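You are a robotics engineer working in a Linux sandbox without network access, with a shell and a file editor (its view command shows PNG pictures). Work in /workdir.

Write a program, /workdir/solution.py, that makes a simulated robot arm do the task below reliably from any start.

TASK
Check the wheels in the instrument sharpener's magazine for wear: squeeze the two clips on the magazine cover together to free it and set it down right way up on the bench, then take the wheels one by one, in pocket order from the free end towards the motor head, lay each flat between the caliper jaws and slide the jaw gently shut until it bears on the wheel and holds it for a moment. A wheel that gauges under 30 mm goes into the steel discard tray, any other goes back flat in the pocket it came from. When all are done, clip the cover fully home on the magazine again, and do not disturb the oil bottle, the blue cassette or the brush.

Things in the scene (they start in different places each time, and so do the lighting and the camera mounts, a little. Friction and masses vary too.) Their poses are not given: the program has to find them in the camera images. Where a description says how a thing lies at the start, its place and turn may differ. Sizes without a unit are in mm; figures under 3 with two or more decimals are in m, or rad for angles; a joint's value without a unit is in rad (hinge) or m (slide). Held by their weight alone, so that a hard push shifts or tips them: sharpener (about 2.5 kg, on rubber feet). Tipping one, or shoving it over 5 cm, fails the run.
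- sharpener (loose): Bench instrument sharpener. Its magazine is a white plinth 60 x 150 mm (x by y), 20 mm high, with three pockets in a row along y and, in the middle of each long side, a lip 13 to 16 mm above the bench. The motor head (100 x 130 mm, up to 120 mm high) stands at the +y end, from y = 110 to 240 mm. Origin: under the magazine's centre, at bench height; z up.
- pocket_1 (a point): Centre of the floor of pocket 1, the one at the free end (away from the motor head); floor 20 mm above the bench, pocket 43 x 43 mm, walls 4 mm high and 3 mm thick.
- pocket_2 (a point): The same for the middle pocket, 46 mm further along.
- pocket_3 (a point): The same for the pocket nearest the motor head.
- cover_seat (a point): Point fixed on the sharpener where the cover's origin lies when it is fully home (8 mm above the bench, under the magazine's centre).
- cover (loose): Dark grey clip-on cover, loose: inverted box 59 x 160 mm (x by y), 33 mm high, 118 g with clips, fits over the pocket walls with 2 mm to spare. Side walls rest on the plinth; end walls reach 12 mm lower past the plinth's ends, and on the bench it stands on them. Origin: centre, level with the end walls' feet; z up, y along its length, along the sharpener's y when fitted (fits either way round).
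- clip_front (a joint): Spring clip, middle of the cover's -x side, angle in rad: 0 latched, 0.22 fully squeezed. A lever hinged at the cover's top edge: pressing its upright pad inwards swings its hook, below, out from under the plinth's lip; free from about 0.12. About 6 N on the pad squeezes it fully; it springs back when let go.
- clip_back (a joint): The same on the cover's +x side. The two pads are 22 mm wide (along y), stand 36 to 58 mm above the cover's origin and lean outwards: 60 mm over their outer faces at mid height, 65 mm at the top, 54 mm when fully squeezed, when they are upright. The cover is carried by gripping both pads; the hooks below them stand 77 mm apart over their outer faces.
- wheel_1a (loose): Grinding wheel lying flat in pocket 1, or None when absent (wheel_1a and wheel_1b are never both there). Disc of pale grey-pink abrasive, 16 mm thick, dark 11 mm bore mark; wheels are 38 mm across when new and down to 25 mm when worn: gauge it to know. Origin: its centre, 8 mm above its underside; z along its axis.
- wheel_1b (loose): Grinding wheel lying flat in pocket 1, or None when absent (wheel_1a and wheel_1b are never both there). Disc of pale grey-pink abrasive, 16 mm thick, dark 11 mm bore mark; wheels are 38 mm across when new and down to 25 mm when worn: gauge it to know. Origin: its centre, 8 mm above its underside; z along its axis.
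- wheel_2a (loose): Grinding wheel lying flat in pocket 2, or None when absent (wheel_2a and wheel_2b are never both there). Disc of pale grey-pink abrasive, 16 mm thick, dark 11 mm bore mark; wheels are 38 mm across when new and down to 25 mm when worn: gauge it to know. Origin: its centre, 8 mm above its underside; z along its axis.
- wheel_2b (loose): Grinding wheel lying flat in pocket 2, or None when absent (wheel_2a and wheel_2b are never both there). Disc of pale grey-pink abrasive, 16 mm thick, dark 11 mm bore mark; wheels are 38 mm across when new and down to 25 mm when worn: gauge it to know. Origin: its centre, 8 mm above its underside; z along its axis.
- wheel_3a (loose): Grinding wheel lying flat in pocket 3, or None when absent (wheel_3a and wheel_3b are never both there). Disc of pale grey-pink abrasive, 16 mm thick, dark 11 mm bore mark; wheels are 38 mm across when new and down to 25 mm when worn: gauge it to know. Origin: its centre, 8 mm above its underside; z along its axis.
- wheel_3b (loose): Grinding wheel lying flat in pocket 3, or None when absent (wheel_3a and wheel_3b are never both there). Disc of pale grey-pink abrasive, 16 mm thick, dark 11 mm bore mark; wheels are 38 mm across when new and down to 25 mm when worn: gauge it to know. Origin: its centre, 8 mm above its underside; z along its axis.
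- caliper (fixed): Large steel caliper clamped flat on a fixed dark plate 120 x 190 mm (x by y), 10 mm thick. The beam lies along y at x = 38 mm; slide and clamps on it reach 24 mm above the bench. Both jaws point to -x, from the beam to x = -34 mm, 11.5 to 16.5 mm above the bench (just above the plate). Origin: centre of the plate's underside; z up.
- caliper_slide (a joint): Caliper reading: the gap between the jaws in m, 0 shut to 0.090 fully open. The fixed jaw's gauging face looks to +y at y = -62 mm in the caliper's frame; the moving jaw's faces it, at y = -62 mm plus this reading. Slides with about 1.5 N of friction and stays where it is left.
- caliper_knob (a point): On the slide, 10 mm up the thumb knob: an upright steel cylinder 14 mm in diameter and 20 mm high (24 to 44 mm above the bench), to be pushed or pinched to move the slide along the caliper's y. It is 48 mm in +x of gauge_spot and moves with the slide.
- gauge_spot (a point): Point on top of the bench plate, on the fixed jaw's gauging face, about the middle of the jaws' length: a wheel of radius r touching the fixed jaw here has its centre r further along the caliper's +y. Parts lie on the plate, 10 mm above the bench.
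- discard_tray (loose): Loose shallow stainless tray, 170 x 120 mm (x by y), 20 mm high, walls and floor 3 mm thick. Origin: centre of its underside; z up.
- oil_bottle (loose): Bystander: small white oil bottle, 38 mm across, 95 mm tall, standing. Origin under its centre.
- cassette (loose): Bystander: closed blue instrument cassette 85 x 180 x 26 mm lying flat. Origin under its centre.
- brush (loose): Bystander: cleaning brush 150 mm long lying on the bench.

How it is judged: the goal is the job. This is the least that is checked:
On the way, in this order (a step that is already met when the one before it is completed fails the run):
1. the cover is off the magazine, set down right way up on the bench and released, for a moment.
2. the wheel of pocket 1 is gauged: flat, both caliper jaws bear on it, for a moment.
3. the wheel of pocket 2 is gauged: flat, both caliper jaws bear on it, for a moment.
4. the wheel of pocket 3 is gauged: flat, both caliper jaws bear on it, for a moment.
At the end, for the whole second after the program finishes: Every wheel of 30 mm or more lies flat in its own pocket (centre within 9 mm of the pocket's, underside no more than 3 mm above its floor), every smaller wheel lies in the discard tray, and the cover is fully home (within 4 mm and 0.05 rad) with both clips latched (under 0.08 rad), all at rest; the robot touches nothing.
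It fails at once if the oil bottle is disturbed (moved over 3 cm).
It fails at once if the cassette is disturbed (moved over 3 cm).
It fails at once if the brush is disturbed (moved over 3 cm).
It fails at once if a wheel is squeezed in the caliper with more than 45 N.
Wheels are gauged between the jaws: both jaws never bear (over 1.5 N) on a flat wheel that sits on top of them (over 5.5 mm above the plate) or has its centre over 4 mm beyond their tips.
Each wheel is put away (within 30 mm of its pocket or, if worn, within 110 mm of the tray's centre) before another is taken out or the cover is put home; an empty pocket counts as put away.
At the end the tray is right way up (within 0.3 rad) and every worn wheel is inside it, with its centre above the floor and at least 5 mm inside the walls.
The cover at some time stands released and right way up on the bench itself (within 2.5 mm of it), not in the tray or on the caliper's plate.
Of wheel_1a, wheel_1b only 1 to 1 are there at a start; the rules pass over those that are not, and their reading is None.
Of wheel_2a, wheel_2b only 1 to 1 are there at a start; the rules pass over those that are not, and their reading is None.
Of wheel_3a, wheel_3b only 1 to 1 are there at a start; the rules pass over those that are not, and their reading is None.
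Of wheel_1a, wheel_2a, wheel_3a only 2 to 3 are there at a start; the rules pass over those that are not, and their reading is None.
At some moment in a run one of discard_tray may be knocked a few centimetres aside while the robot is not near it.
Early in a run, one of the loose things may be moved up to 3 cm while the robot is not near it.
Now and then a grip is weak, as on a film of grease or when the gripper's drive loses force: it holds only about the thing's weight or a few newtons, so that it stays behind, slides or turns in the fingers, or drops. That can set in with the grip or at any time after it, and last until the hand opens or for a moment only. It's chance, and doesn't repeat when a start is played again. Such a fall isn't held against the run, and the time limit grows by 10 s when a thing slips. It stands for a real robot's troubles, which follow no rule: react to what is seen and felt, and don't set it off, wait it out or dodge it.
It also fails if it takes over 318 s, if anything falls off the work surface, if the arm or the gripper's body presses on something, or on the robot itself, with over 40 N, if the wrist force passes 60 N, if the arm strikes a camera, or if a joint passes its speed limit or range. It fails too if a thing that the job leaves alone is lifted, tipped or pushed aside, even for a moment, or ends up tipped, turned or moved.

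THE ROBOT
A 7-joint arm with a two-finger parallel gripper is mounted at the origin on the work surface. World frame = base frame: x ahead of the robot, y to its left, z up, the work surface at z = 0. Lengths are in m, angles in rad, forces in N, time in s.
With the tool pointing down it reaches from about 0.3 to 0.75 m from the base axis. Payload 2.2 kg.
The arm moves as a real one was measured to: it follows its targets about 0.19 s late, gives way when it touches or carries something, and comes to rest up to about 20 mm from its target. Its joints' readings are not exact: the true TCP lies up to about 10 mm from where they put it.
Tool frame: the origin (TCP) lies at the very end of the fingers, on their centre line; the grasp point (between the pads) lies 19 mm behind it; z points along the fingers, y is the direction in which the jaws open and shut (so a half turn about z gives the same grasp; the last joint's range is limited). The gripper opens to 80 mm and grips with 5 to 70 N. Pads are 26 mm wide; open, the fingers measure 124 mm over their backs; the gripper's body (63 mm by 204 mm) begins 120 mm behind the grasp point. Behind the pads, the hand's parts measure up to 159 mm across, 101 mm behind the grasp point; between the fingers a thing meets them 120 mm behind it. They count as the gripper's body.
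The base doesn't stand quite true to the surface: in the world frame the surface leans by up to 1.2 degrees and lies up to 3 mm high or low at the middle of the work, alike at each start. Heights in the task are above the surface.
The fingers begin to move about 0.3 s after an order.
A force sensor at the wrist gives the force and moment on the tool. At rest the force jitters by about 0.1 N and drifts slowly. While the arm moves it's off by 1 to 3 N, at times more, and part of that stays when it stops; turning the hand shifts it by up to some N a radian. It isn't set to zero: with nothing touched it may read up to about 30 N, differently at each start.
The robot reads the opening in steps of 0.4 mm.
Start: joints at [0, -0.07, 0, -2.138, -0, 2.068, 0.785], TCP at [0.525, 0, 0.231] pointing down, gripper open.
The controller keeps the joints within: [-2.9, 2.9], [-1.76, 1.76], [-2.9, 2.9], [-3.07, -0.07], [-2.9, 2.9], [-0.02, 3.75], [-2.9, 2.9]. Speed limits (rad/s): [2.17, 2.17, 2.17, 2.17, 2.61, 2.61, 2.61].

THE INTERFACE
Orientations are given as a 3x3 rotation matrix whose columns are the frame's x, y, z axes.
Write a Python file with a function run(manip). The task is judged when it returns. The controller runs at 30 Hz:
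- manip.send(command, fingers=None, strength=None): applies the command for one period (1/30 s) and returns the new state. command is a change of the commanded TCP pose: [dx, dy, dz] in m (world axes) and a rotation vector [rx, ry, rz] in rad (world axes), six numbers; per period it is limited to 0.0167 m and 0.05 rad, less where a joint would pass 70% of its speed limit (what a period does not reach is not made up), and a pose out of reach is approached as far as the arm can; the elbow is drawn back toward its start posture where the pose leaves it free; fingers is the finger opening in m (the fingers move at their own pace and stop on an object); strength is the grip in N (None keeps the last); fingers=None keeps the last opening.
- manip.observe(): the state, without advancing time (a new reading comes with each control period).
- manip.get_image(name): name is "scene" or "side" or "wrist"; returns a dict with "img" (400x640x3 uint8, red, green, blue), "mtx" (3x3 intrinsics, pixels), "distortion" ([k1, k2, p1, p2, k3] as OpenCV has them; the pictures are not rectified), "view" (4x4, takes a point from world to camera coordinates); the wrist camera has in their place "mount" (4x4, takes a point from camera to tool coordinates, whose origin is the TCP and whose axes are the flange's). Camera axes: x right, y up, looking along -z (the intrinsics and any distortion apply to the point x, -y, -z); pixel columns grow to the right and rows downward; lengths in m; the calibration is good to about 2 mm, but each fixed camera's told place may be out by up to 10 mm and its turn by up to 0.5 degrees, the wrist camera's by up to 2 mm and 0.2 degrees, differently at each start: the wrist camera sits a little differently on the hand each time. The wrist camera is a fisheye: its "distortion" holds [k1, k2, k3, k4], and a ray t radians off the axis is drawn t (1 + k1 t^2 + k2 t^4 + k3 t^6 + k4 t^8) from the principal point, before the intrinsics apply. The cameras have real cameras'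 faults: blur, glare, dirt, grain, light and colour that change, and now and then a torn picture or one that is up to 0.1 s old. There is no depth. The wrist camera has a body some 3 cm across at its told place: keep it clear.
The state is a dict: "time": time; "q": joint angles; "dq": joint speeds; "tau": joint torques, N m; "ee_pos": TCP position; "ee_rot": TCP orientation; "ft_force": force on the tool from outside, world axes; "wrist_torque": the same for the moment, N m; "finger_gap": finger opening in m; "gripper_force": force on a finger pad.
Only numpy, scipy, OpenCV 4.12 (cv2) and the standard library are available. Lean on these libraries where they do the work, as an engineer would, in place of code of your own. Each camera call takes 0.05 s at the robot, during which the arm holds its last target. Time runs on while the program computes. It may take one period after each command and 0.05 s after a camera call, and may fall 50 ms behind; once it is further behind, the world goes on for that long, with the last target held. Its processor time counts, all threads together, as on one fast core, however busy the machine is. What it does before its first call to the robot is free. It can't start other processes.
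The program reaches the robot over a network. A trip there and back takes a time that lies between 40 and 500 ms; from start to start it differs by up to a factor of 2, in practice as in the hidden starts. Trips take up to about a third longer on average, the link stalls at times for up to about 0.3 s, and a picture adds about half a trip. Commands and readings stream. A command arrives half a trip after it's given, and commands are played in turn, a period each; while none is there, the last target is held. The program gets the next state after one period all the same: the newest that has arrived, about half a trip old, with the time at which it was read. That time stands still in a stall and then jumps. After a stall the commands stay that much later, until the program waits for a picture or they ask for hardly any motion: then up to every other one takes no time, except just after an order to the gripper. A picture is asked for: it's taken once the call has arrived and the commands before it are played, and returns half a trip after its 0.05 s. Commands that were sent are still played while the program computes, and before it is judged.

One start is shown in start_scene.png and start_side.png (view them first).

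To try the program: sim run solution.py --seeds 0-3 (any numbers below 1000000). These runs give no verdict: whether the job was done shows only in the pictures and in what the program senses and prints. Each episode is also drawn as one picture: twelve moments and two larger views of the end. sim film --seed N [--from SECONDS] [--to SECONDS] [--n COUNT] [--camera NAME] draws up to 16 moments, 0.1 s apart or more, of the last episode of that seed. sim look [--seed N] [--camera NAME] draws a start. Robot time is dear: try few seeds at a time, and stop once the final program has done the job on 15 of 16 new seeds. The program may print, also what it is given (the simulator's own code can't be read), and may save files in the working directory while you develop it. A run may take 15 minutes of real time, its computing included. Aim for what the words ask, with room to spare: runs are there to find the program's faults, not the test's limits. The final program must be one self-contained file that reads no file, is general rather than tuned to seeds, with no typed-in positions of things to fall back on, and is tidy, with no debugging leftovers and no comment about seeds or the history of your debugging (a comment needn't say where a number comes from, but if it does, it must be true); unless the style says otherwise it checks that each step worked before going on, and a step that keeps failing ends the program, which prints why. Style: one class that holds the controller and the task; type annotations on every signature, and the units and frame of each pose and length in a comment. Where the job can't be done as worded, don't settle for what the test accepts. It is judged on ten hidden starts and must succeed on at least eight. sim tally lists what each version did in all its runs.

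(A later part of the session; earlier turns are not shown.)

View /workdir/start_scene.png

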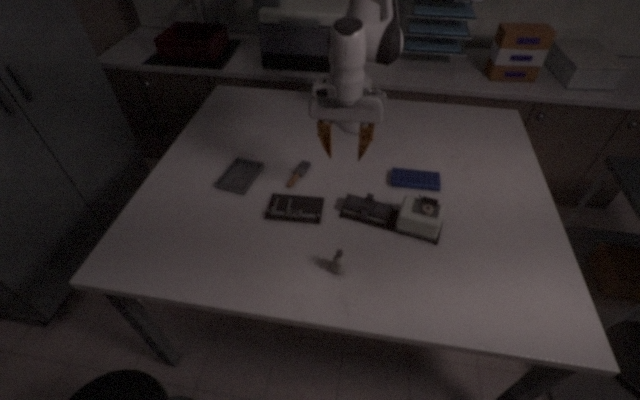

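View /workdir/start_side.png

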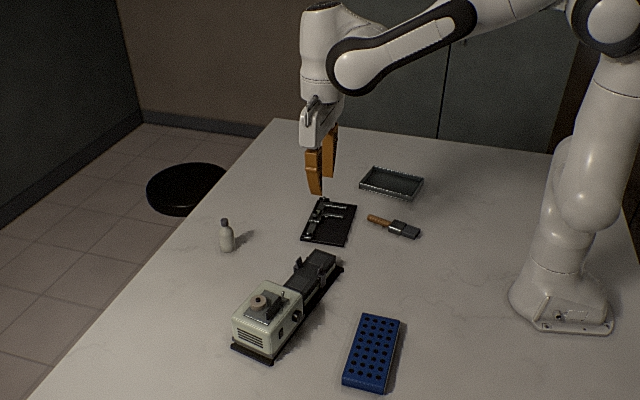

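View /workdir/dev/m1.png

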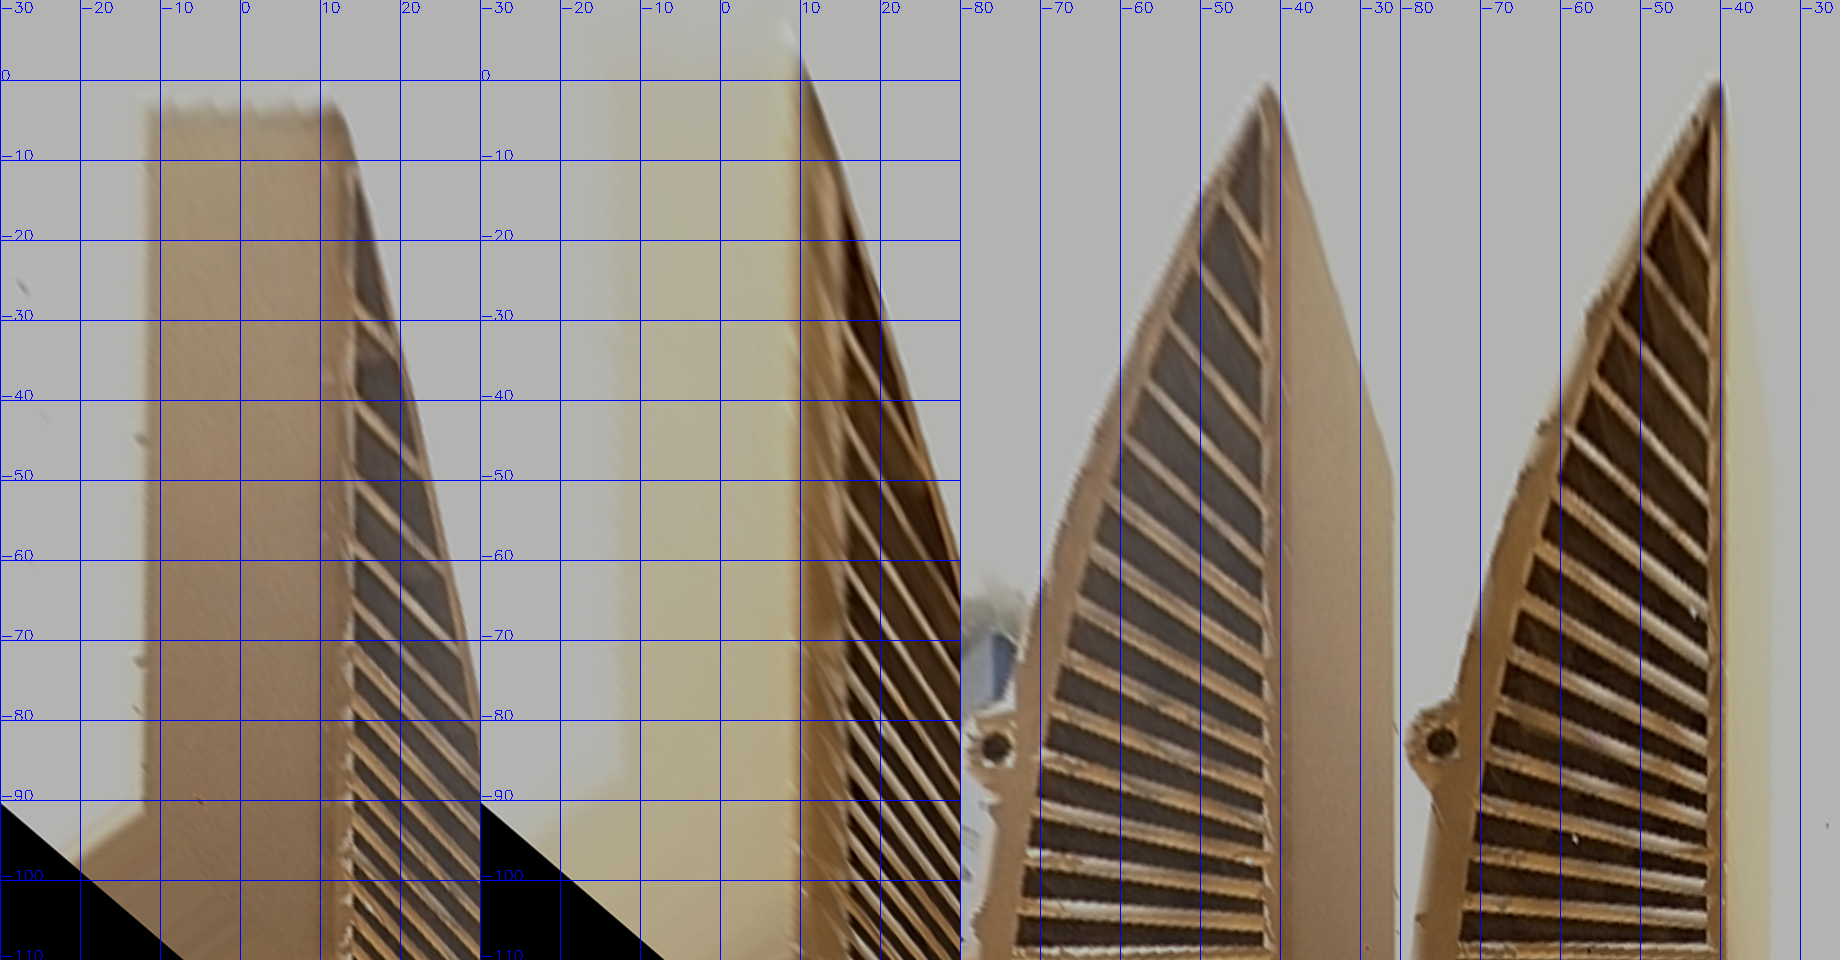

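```bash
cd /workdir; cat > dev/p1_vision.py <<'E'
"""Gauge the wheels of an instrument sharpener with a bench caliper.

Things are found by fitting the edges of their drawings to wrist camera pictures, and are looked
at again from close by before they are touched, which cancels the error of the joint readings.

Units: m, rad, N and s, except in drawings and wherever a name ends in _MM or _mm.
A *pose* is [x, y, z, lean about x, lean about y, yaw] in the world frame as the joint readings
give it. For the hand it is the pose of the TCP, with all angles zero when it points down as at the
start. A thing's pose has a seventh entry, its *size*: the caliper's reading or a wheel's radius.
"""
from collections import deque
from typing import Any, Callable, NamedTuple, Sequence

import cv2
import numpy as np
from scipy.spatial.transform import Rotation

Array = np.ndarray
MM = 1e-3
PERIOD = 1 / 30

# A rectified wrist picture: RGB, log brightness, 1 where nothing on the hand hides the scene,
# the least slope of `tone` per pixel that counts as an edge, and camera-to-world (OpenCV axes).
View = NamedTuple("View", [("colour", Array), ("tone", Array), ("clear", Array),
                           ("noise", float), ("camera", Array)])
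# Samples of a thing's level edges, in its own frame (m): place, direction (the inside is to the
# left), motion per unit of size, contrast (+1 brighter inside, -1 darker, 0 either) and height of
# the wall below. `solids` are boxes [x0, x1, y0, y1, z0, z1, y motion per unit size] hiding edges.
Shape = NamedTuple("Shape", [("point", Array), ("along", Array), ("shift", Array),
                             ("sign", Array), ("wall", Array), ("solids", Array)])
# A thing's pose, and the share (0 to 1) of its visible edges that were found in the picture.
Fit = NamedTuple("Fit", [("pose", Array), ("score", float)])

PINHOLE = np.array([[419.0, 0.0, 449.5], [0.0, 419.0, 279.5], [0.0, 0.0, 1.0]])  # px, rectified
PICTURE_SIZE = (900, 560)  # px, holds the whole fisheye picture
FLIP = np.diag([1.0, -1.0, -1.0, 1.0])  # half turn about x


# ---------------------------------------------------------------------------------------------
# Drawings: mm, in each thing's own frame


def line(corners: Sequence[Sequence[float]], z: float, sign: int, wall: float = 0.0,
         slides: bool = False) -> Array:
    """Edge samples along a level polyline (mm) that has the thing's inside to its left."""
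    rows = []
    for start, end in zip(np.array(corners[:-1], float), np.array(corners[1:], float)):
        length = np.linalg.norm(end - start)
        count = max(1, round(length / 3))
        for share in (np.arange(count) + 0.5) / count:
            rows.append([*(start + share * (end - start)) * MM, z * MM, *(end - start) / length, 0,
                         0, slides, 0, sign, wall * MM])
    return np.array(rows, float)


def frame(x0: float, x1: float, y0: float, y1: float, z: float, sign: int, wall: float = 0.0,
          slides: bool = False) -> Array:
    """Edge samples round a level rectangle (mm)."""
    return line([(x0, y0), (x1, y0), (x1, y1), (x0, y1), (x0, y0)], z, sign, wall, slides)


def ring(radius: float, z: float, sign: int, wall: float = 0.0, grows: bool = False) -> Array:
    """Edge samples round a level circle (mm) about the z axis; the size may add to its radius."""
    angles = np.linspace(0, 2 * np.pi, 28, endpoint=False) + 0.1
    return np.array([[radius * MM * c, radius * MM * s, z * MM, -s, c, 0,
                      grows * c, grows * s, 0, sign, wall * MM]
                     for c, s in zip(np.cos(angles), np.sin(angles))])


def drawing(edges: Sequence[Array], solids: Sequence[Sequence[float]] = ()) -> Shape:
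    """A shape from edge samples and boxes (mm, with a last entry of 1 for one on the slide)."""
    rows = np.vstack(edges)
    boxes = np.array(solids, float).reshape(-1, 7) * ([MM] * 6 + [1])
    return Shape(rows[:, 0:3], rows[:, 3:6], rows[:, 6:9], rows[:, 9], rows[:, 10], boxes)


def cover_edges(lift: float) -> list[Array]:
    """The cover's top and its two lighter panels, with its origin raised by `lift` (mm)."""
    top = lift + 33
    return [line([(29.5, 20), (29.5, 80), (-29.5, 80), (-29.5, 20)], top, 0, 21),
            line([(-29.5, -20), (-29.5, -80), (29.5, -80), (29.5, -20)], top, 0, 21),
            frame(-18, 18, 26, 66, top + 0.5, 1), frame(-18, 18, -66, -26, top + 0.5, 1)]


def cover_solids(lift: float) -> list[list[float]]:
    """The cover's box and its two clips, with its origin raised by `lift` (mm)."""
    return [[-29.5, 29.5, -80, 80, lift, lift + 33, 0], [25, 40, -15, 15, lift, lift + 58, 0],
            [-40, -25, -15, 15, lift, lift + 58, 0]]


BASE_EDGES = [line([(-50, 105), (-50, -68)], 6, -1, 4), line([(-47, -85), (47, -85)], 6, -1, 4),
              line([(50, -68), (50, 105)], 6, -1, 4)]
HEAD_SOLID = [-52, 52, 108, 242, 0, 120, 0]
SLIDE_EDGES = [line([(22, -52), (8, -52)][::-1], 16.5, 0, 5, True)[:0].reshape(0, 11),
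               line([(22, -45), (8, -45), (8, -52), (-34, -52), (-34, -62), (22, -62)],
                    16.5, 1, 5, True),
               line([(53, -62), (53, -7)], 24, 1, 12, True),
               line([(23, -7), (23, -44)], 24, 1, 12, True),
               frame(27, 49, -61, -35, 24.5, -1, 0, True), frame(32, 44, -57, -39, 25, 1, 0, True)]
PLATE_EDGES = [frame(-60, 60, -95, 95, 10, -1, 10),
               line([(28, -62), (-34, -62), (-34, -72), (8, -72), (8, -79), (22, -79)], 16.5, 1, 5),
               line([(47, -77), (47, 77)], 16.5, 1, 5), line([(29, 77), (29, -60)], 16.5, 1, 5)]
CALIPER_SOLIDS = [[23, 53, -62, -7, 10, 24, 1], [31, 45, -29, -15, 24, 44, 1],
                  [-34, 29, -62, -52, 11.5, 16.5, 1], [23, 53, -95, -79, 10, 24, 0],
                  [23, 53, 79, 95, 10, 24, 0]]

COVER = drawing(cover_edges(0), cover_solids(0))
CLOSED_SHARPENER = drawing(BASE_EDGES + cover_edges(8), cover_solids(8) + [HEAD_SOLID])
PLATE = drawing(PLATE_EDGES)
SLIDE = drawing(SLIDE_EDGES)
CALIPER = drawing(PLATE_EDGES + SLIDE_EDGES, CALIPER_SOLIDS)
TRAY = drawing([frame(-85, 85, -60, 60, 20, 0), frame(-82, 82, -57, 57, 20, 0),
                frame(-82, 82, -57, 57, 3, 0)],
               [[82, 85, -60, 60, 0, 20, 0], [-85, -82, -60, 60, 0, 20, 0],
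                [-85, 85, 57, 60, 0, 20, 0], [-85, 85, -60, -57, 0, 20, 0]])
BORE = drawing([ring(5.5, 8, -1)])
WHEEL = drawing([ring(5.5, 8, -1), ring(0, 8, 0, 16, True)])

# A finger's thickness against the distance from its tip, and half its width (mm).
FINGER_PROFILE_MM = [(1.5, 0), (6.5, 10), (11.5, 20), (16, 30), (20, 40), (26, 60), (39, 82),
                     (42, 125)]
FINGER_HALF_WIDTH_MM = 12.5


# ---------------------------------------------------------------------------------------------
# Geometry and vision


def matrix(pose: Array) -> Array:
    """The 4x4 transform, own frame to world, of a pose."""
    result = np.eye(4)
    turn = cv2.Rodrigues(np.array([0.0, 0.0, pose[5]]))[0]
    result[:3, :3] = cv2.Rodrigues(np.array([pose[3], pose[4], 0.0]))[0] @ turn
    result[:3, 3] = pose[:3]
    return result


def pose_of(transform: Array, near_yaw: float = 0.0) -> Array:
    """The pose of a 4x4 transform, with the yaw that lies nearest `near_yaw`."""
    normal = transform[:3, 2]
    lean = np.array([-normal[1], normal[0], 0.0]) / np.sinc(np.arccos(min(normal[2], 1)) / np.pi)
    turn = cv2.Rodrigues(-lean)[0] @ transform[:3, :3]
    yaw = near_yaw + wrap(np.arctan2(turn[1, 0], turn[0, 0]) - near_yaw)
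    return np.array([*transform[:3, 3], lean[0], lean[1], yaw])


def wrap(angle: float, period: float = 2 * np.pi) -> float:
    """The angle brought within half a period of zero."""
    return (angle + period / 2) % period - period / 2


def apply(transform: Array, points: Array) -> Array:
    """Points (m, last axis xyz) carried by a 4x4 transform."""
    return points @ transform[:3, :3].T + transform[:3, 3]


def to_world(pose: Array, point_mm: Sequence[float]) -> Array:
    """World position (m) of a point given in mm in a thing's frame."""
    return apply(matrix(pose), np.array(point_mm, float) * MM)


def to_local_mm(pose: Array, point: Array) -> Array:
    """Position in mm in a thing's frame of a world point (m)."""
    return apply(np.linalg.inv(matrix(pose)), point[..., :3]) / MM


def project(camera: Array, points: Array) -> Array:
    """Pixels in the rectified picture of points (m) in the frame that `camera` is given in."""
    rays = (points - camera[:3, 3]) @ camera[:3, :3] @ PINHOLE.T
    return rays[..., :2] / np.maximum(rays[..., 2:], 0.01)


def hide(clear: Array, camera: Array, points: Array) -> None:
    """Blank the outline of a convex body, given by its corners (m), in a view's mask."""
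    hull = cv2.convexHull(project(camera, points).round().astype(np.int32))
    cv2.fillConvexPoly(clear, hull, 0)
    cv2.polylines(clear, [hull], True, 0, 7)


def corners_of(box: Array) -> Array:
    """The eight corners of a box [x0, x1, y0, y1, z0, z1]."""
    return np.array([[x, y, z] for x in box[0:2] for y in box[2:4] for z in box[4:6]])


def tone_of(brightness: Array) -> tuple[Array, float]:
    """Log brightness, which makes edges independent of the light, and its noise threshold."""
    tone = np.log(cv2.GaussianBlur(brightness.astype(np.float32), (0, 0), 0.7) + 20)
    middle = tone[100:300:4, 150:750]
    return tone, max(0.008, 3.5 * float(np.median(np.abs(np.diff(middle)))))


def flatten(view: View, image: Array, pose: Array, z: float, half: Array, step: float) -> Array:
    """Resample an image onto the plane at height z (m) in a pose's frame.

    The result has `step` m per pixel and reaches `half` pixels each way; x runs along its rows.
    """
    grid = np.array([[step, 0, -half[0] * step], [0, step, -half[1] * step], [0, 0, z], [0, 0, 1]])
    homography = PINHOLE @ (np.linalg.inv(view.camera) @ matrix(pose))[:3] @ grid
    return cv2.warpPerspective(image, homography, tuple(int(n) for n in 2 * half + 1),
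                               flags=cv2.INTER_LINEAR | cv2.WARP_INVERSE_MAP)


def search(view: View, shape: Shape, guess: Array, span: Sequence[float], turns: Sequence[float],
           step: float, allowed: Callable[[Array], Array] | None = None) -> Fit:
    """Try a shape on a grid of poses and return the one whose edges match best.

    The grid reaches `span` (m, along the guess's x and y) from the guess in steps of `step` (m),
    at each of `turns` (rad). `allowed` tells which world positions may be returned.
    """
    some = slice(None, None, 1 + len(shape.point) // 110)
    points = (shape.point + guess[6] * shape.shift)[some]
    half = np.round(np.array(span) / step).astype(int)
    margin = int(np.linalg.norm(points[:, :2], axis=1).max() / step) + 2
    pixels_per_step = step * PINHOLE[0, 0] / (view.camera[2, 3] - guess[2])
    tone = cv2.GaussianBlur(view.tone, (0, 0), 0.5 * pixels_per_step)
    slopes = {}
    for z in np.unique(points[:, 2]):
        flat = flatten(view, tone, guess, z, half + margin, step)
        clear = cv2.erode(flatten(view, view.clear, guess, z, half + margin, step), None)
        slope = np.array([cv2.Sobel(flat, -1, 1, 0), cv2.Sobel(flat, -1, 0, 1)]) / 8
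        slopes[z] = slope * (clear / (np.hypot(*slope) + 0.03))
    width, height = 2 * half + 1
    xs, ys = np.meshgrid(*(np.arange(-n, n + 1) * step for n in half))
    places = apply(matrix(guess), np.dstack([xs, ys, np.zeros_like(xs)]))
    penalty = np.zeros((height, width)) if allowed is None else np.where(allowed(places), 0, np.inf)
    best = Fit(guess, 0.0)
    for turn in turns:
        spin = cv2.Rodrigues(np.array([0.0, 0.0, turn]))[0].T
        cells = np.round(points @ spin / step).astype(int) + margin
        total = np.zeros((height, width), np.float32)
        for (x, y, _), (tx, ty, _), z, sign in zip(cells, (shape.along[some] @ spin).tolist(),
                                                   points[:, 2], shape.sign[some].tolist()):
            dx, dy = slopes[z][:, y:y + height, x:x + width]
            inward = tx * dy - ty * dx
            total += sign * inward if sign else np.abs(inward)
        cell = np.unravel_index(np.argmax(total - penalty), total.shape)
        score = float(total[cell] - penalty[cell]) / len(points)
        if score > best.score:
            best = Fit(np.array([*places[cell], *guess[3:5], guess[5] + turn, guess[6]]), score)
    return best


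def visible(view: View, shape: Shape, pose: Array) -> Array:
    """Which of a shape's samples are in the picture and not hidden by the hand or the thing."""
    points = shape.point + pose[6] * shape.shift
    pixels = project(view.camera, apply(matrix(pose), points)).astype(np.float32)
    shown = cv2.remap(view.clear, pixels[None], None, cv2.INTER_NEAREST)[0] > 0
    start = points + [0, 0, 1.2 * MM]
    ray = to_local_mm(pose, view.camera[:3, 3]) * MM - start + 1e-9
    for box in shape.solids:
        limits = box[:6].reshape(3, 2).T + [0, box[6] * pose[6], 0]
        crossings = (limits[:, None] - start) / ray
        shown &= np.maximum(crossings.min(0).max(1), 0) > crossings.max(0).min(1)
    return shown


def find_edges(view: View, pixels: Array, along: Array, sign: Array,
               reach: float) -> tuple[Array, Array]:
    """Offset (px, to the inside) of the strongest edge within reach of each pixel, if any."""
    offsets = np.arange(-reach - 1, reach + 1.25, 0.5)
    across = pixels[:, None] + offsets[:, None] * (along[:, ::-1] * [1, -1])[:, None]
    profile = sum(cv2.remap(view.tone, (across + side * along[:, None]).astype(np.float32), None,
                            cv2.INTER_LINEAR) for side in (-1.5, 0, 1.5)) / 3
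    slope = profile[:, 2:] - profile[:, :-2]
    slope = np.where(sign[:, None] == 0, np.abs(slope), sign[:, None] * slope)
    peaks = (slope[:, 1:-1] >= slope[:, :-2]) & (slope[:, 1:-1] > slope[:, 2:])
    nearness = np.exp(-0.7 * (offsets[2:-2] / reach) ** 2)
    merit = np.sqrt(np.maximum(slope[:, 1:-1], 0)) * nearness * peaks
    column, row = merit.argmax(1), np.arange(len(slope))
    before, peak, after = (slope[row, column + k] for k in range(3))
    between = 0.25 * (before - after) / np.minimum(before - 2 * peak + after, -1e-6)
    found = peaks[row, column] & (peak > view.noise)
    return np.where(found, offsets[column + 2] + between, 0), found


def refine(view: View, shape: Shape, start: Array, slack: Sequence[float],
           reach: float = 6.0) -> Fit:
    """Move a shape onto the picture's edges, which lie within `reach` px of it at the start.

    `slack` is how far (one standard deviation) each of the pose's seven entries may be out.
    """
    pose, stiffness = start.copy(), 1 / np.maximum(slack, 1e-7) ** 2
    for window in (reach, 0.7 * reach, 3.0, 2.5, 2.5):
        shown = visible(view, shape, pose)
        if shown.sum() < 12:
            return Fit(start, 0.0)
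        point, along, shift, sign, wall = (part[shown] for part in shape[:5])

        def pixels_at(trial: Array, offset: Array | float = 0.0) -> Array:
            return project(view.camera, apply(matrix(trial), point + trial[6] * shift + offset))

        pixels = pixels_at(pose)
        tangent = pixels_at(pose, along * MM) - pixels
        tangent /= np.linalg.norm(tangent, axis=1, keepdims=True)
        inward = tangent[:, ::-1] * [1, -1]
        # Where a wall faces the camera, the edge seen may be its top or its foot.
        wall_px = np.maximum(((pixels - pixels_at(pose, -np.outer(wall, [0, 0, 1]))) * inward)
                             .sum(1), 0)
        trust = 1 / (1 + (wall_px / 1.2) ** 2)
        offset, found = find_edges(view, pixels, tangent, sign, window)
        slopes = np.array([((pixels_at(pose + 1e-5 * axis) - pixels) * inward).sum(1) / 1e-5
                           for axis in np.eye(7)])
        change = np.zeros(7)
        for _ in range(6):
            miss = offset - change @ slopes
            weighted = slopes * found * trust / (1 + (3 * miss / window) ** 2) ** 2
            change = np.linalg.solve(weighted @ slopes.T + np.diag(stiffness),
                                     weighted @ offset + stiffness * (start - pose))
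        pose += change
    hit = found & (np.abs(offset - change @ slopes) < 1.0)
    lengthwise = np.abs(along[:, 1]) > np.abs(along[:, 0])
    return Fit(pose, min(float((trust * hit)[group].sum() / (trust[group].sum() + 2))
                         for group in (lengthwise, ~lengthwise)))


def make_view(picture: dict[str, Any], maps: tuple[Array, Array], tool: Array, mount: Array,
              gap: float) -> View:
    """Rectify a wrist picture and mask the fingers, `gap` (m) apart.

    `tool` is tool-to-world and `mount` is camera-to-tool (OpenCV axes).
    """
    colour = cv2.remap(picture["img"], *maps, cv2.INTER_CUBIC, borderMode=cv2.BORDER_REPLICATE)
    inside = np.pad(np.ones(np.array(picture["img"].shape[:2]) - 6, np.uint8), 3)
    clear = cv2.remap(inside, *maps, cv2.INTER_NEAREST)
    for side in (-1, 1):
        hide(clear, mount, MM * np.array([
            [x, side * (gap / MM / 2 + y), -back] for thickness, back in FINGER_PROFILE_MM
            for x in (-FINGER_HALF_WIDTH_MM, FINGER_HALF_WIDTH_MM) for y in (0, thickness)]))
    tone, noise = tone_of(cv2.cvtColor(colour, cv2.COLOR_RGB2GRAY))
    return View(colour, tone, clear, noise, tool @ mount)
E
cat > dev/dv.py <<'E'
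import sys,pickle,time,cv2,numpy as np
np.set_printoptions(precision=4,suppress=True,linewidth=200)
def overlay(S,v,items,crop=True,k=2):
    a=v.colour[...,::-1].astype(np.float32);a=np.clip(255*(a/np.percentile(a[v.clear>0],99))**0.7,0,255).astype(np.uint8)
    a[v.clear==0]=(a[v.clear==0]*0.75).astype(np.uint8)
    a=cv2.resize(a,None,fx=k,fy=k,interpolation=cv2.INTER_CUBIC)
    for sh,pose in items:
        vis=S.visible(v,sh,pose)
        u=S.project(v.camera,S.apply(S.matrix(pose),sh.point+pose[6]*sh.shift))[vis]
        for p in (u+0.5)*k-0.5: cv2.circle(a,(int(p[0]*16),int(p[1]*16)),int(8*k),(0,0,255),-1,cv2.LINE_AA,4)
    return a[50*k:490*k,170*k:700*k] if crop else a
def tile(ims,n):
    ims=list(ims)
    while len(ims)%n: ims.append(ims[0]*0)
    return np.vstack([np.hstack(ims[i:i+n]) for i in range(0,len(ims),n)])
def mk(S,im,s,mount=None):
    maps=cv2.fisheye.initUndistortRectifyMap(im['mtx'],np.array(im['distortion']),np.eye(3),S.PINHOLE,S.PICTURE_SIZE,cv2.CV_32FC1)
    T=np.eye(4);T[:3,:3]=s['ee_rot'];T[:3,3]=s['ee_pos']
    return S.make_view(im,maps,T,im['mount']@S.FLIP if mount is None else mount,s['finger_gap'])
E
cd dev; python3 -c "
from dv import *
import p1_vision as S
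out,log=pickle.load(open('probe2.pkl','rb'))
o1,_=pickle.load(open('probe1.pkl','rb'))
V=[mk(S,*o[1:]) for o in out]
v=mk(S,*o1[3][1:]);ims=[]
g=np.array([0.5,0,0,0,0,0,0.])
P={}
for n,sh,vv in (('s',S.CLOSED_SHARPENER,v),('c',S.PLATE,v),('t',S.TRAY,V[11])):
    t=time.process_time();f=S.search(vv,sh,g,(0.25,0.5),np.arange(-1.2,1.21,0.08) if n!='t' else np.arange(0,3.14,0.08),0.005);t1=time.process_time();r=S.refine(vv,sh,f.pose,[.01,.01,.004,.01,.01,.05,0]);print(f,r,t1-t,time.process_time()-t1);P[n]=r.pose
sl=[.01,.01,.004,.015,.015,.05,0.003]
for i in range(13):
    n,sh=('s',S.CLOSED_SHARPENER) if i<5 else ('c',S.PLATE) if i<11 else ('t',S.TRAY)
    t=time.process_time()
    f=S.search(V[i],sh,P[n],(0.035,0.035),(-.06,-.03,0,.03,.06),0.002);p=f.pose
    if n=='c':
        p=S.refine(V[i],sh,p,sl).pose
        q=p.copy();q[:3]=S.to_world(p,(0,45,0));s=S.search(V[i],S.SLIDE,q,(0,0.046),[0],0.001);p[6]=S.to_local_mm(p,s.pose)[1]/1000;sh=S.CALIPER
    r=S.refine(V[i],sh,p,sl);print(i,round(f.score,2),r,V[i].noise,time.process_time()-t)
    ims.append(overlay(S,V[i],[(sh,r.pose)]))
cv2.imwrite('m1.png',tile([ims[k] for k in (1,4,6,9)],2))
"
```

View /workdir/dev/m1.png

```text
Fit(pose=array([ 0.55,  0.02,  0.  ,  0.  ,  0.  , -0.16,  0.  ]), score=0.7685432434082031) Fit(pose=array([ 0.5483,  0.0223, -0.0014, -0.0176, -0.0029, -0.2106,  0.    ]), score=0.9834710743801653) 0.06574306499999993 0.009286233999999949
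Fit(pose=array([ 0.55 , -0.205,  0.   ,  0.   ,  0.   ,  0.16 ,  0.   ]), score=0.7791342899717134) Fit(pose=array([ 0.5504, -0.2039,  0.0028, -0.021 , -0.0044,  0.1763,  0.    ]), score=0.7040135106583676) 0.06169870399999988 0.00673143300000012
Fit(pose=array([ 0.455, -0.46 ,  0.   ,  0.   ,  0.   ,  2.32 ,  0.   ]), score=0.7400550440738075) Fit(pose=array([ 0.4534, -0.4605, -0.0051, -0.0009,  0.0043,  2.2993,  0.    ]), score=0.45569620253164556) 0.08017680099999991 0.01115286400000004
0 0.74 Fit(pose=array([ 0.5492,  0.0278, -0.0007, -0.0292, -0.0027, -0.196 ,  0.    ]), score=0.898989898989899) 0.008 0.01594031600000001
1 0.7 Fit(pose=array([ 0.5494,  0.0307, -0.0006, -0.0277, -0.0043, -0.1918,  0.    ]), score=0.7551020408163265) 0.008 0.017438606999999884
2 0.55 Fit(pose=array([ 0.5472,  0.0309, -0.0029, -0.0152, -0.0042, -0.1934,  0.    ]), score=0.7910447761194029) 0.008 0.018043197000000344
3 0.74 Fit(pose=array([ 0.5493,  0.0364,  0.0008, -0.0106,  0.0062, -0.1925,  0.    ]), score=0.7974683544303798) 0.00802922248840332 0.01821976699999972
4 0.48 Fit(pose=array([ 0.55  ,  0.034 ,  0.0003, -0.0076, -0.0263, -0.1947,  0.    ]), score=0.7681159420289855) 0.008 0.019381998000000067
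5 0.61 Fit(pose=array([ 0.5472, -0.1924, -0.0031, -0.0089,  0.0093,  0.1922,  0.0288]), score=0.9132968110170775) 0.008 0.03235969300000008
6 0.56 Fit(pose=array([ 0.5477, -0.1913, -0.0027, -0.0004,  0.011 ,  0.1934,  0.029 ]), score=0.942123230093182) 0.008 0.03283415300000003
7 0.47 Fit(pose=array([ 0.548 , -0.1891, -0.0032, -0.0008,  0.0165,  0.1936,  0.029 ]), score=0.8576411956242029) 0.008347153663635254 0.030254602000000297
8 0.53 Fit(pose=array([ 0.5474, -0.1948, -0.004 , -0.0176,  0.0298,  0.1929,  0.0282]), score=0.76683167400613) 0.008 0.030998961999999963
9 0.43 Fit(pose=array([ 0.5458, -0.1946, -0.0043, -0.0113,  0.0306,  0.1904,  0.0289]), score=0.8481902514524644) 0.008 0.03157295299999996
10 0.46 Fit(pose=array([ 0.5471, -0.1967, -0.0036, -0.0215,  0.0151,  0.1919,  0.0284]), score=0.8377774575739995) 0.008 0.03165563100000002
11 0.76 Fit(pose=array([ 0.4528, -0.4595, -0.0078, -0.0043,  0.0138,  2.2748,  0.    ]), score=0.6708860759493671) 0.008 0.020425367999999722
12 0.7 Fit(pose=array([ 0.452 , -0.4613, -0.0026, -0.0059,  0.013 ,  2.2731,  0.    ]), score=0.7) 0.008 0.019562926999999952
```

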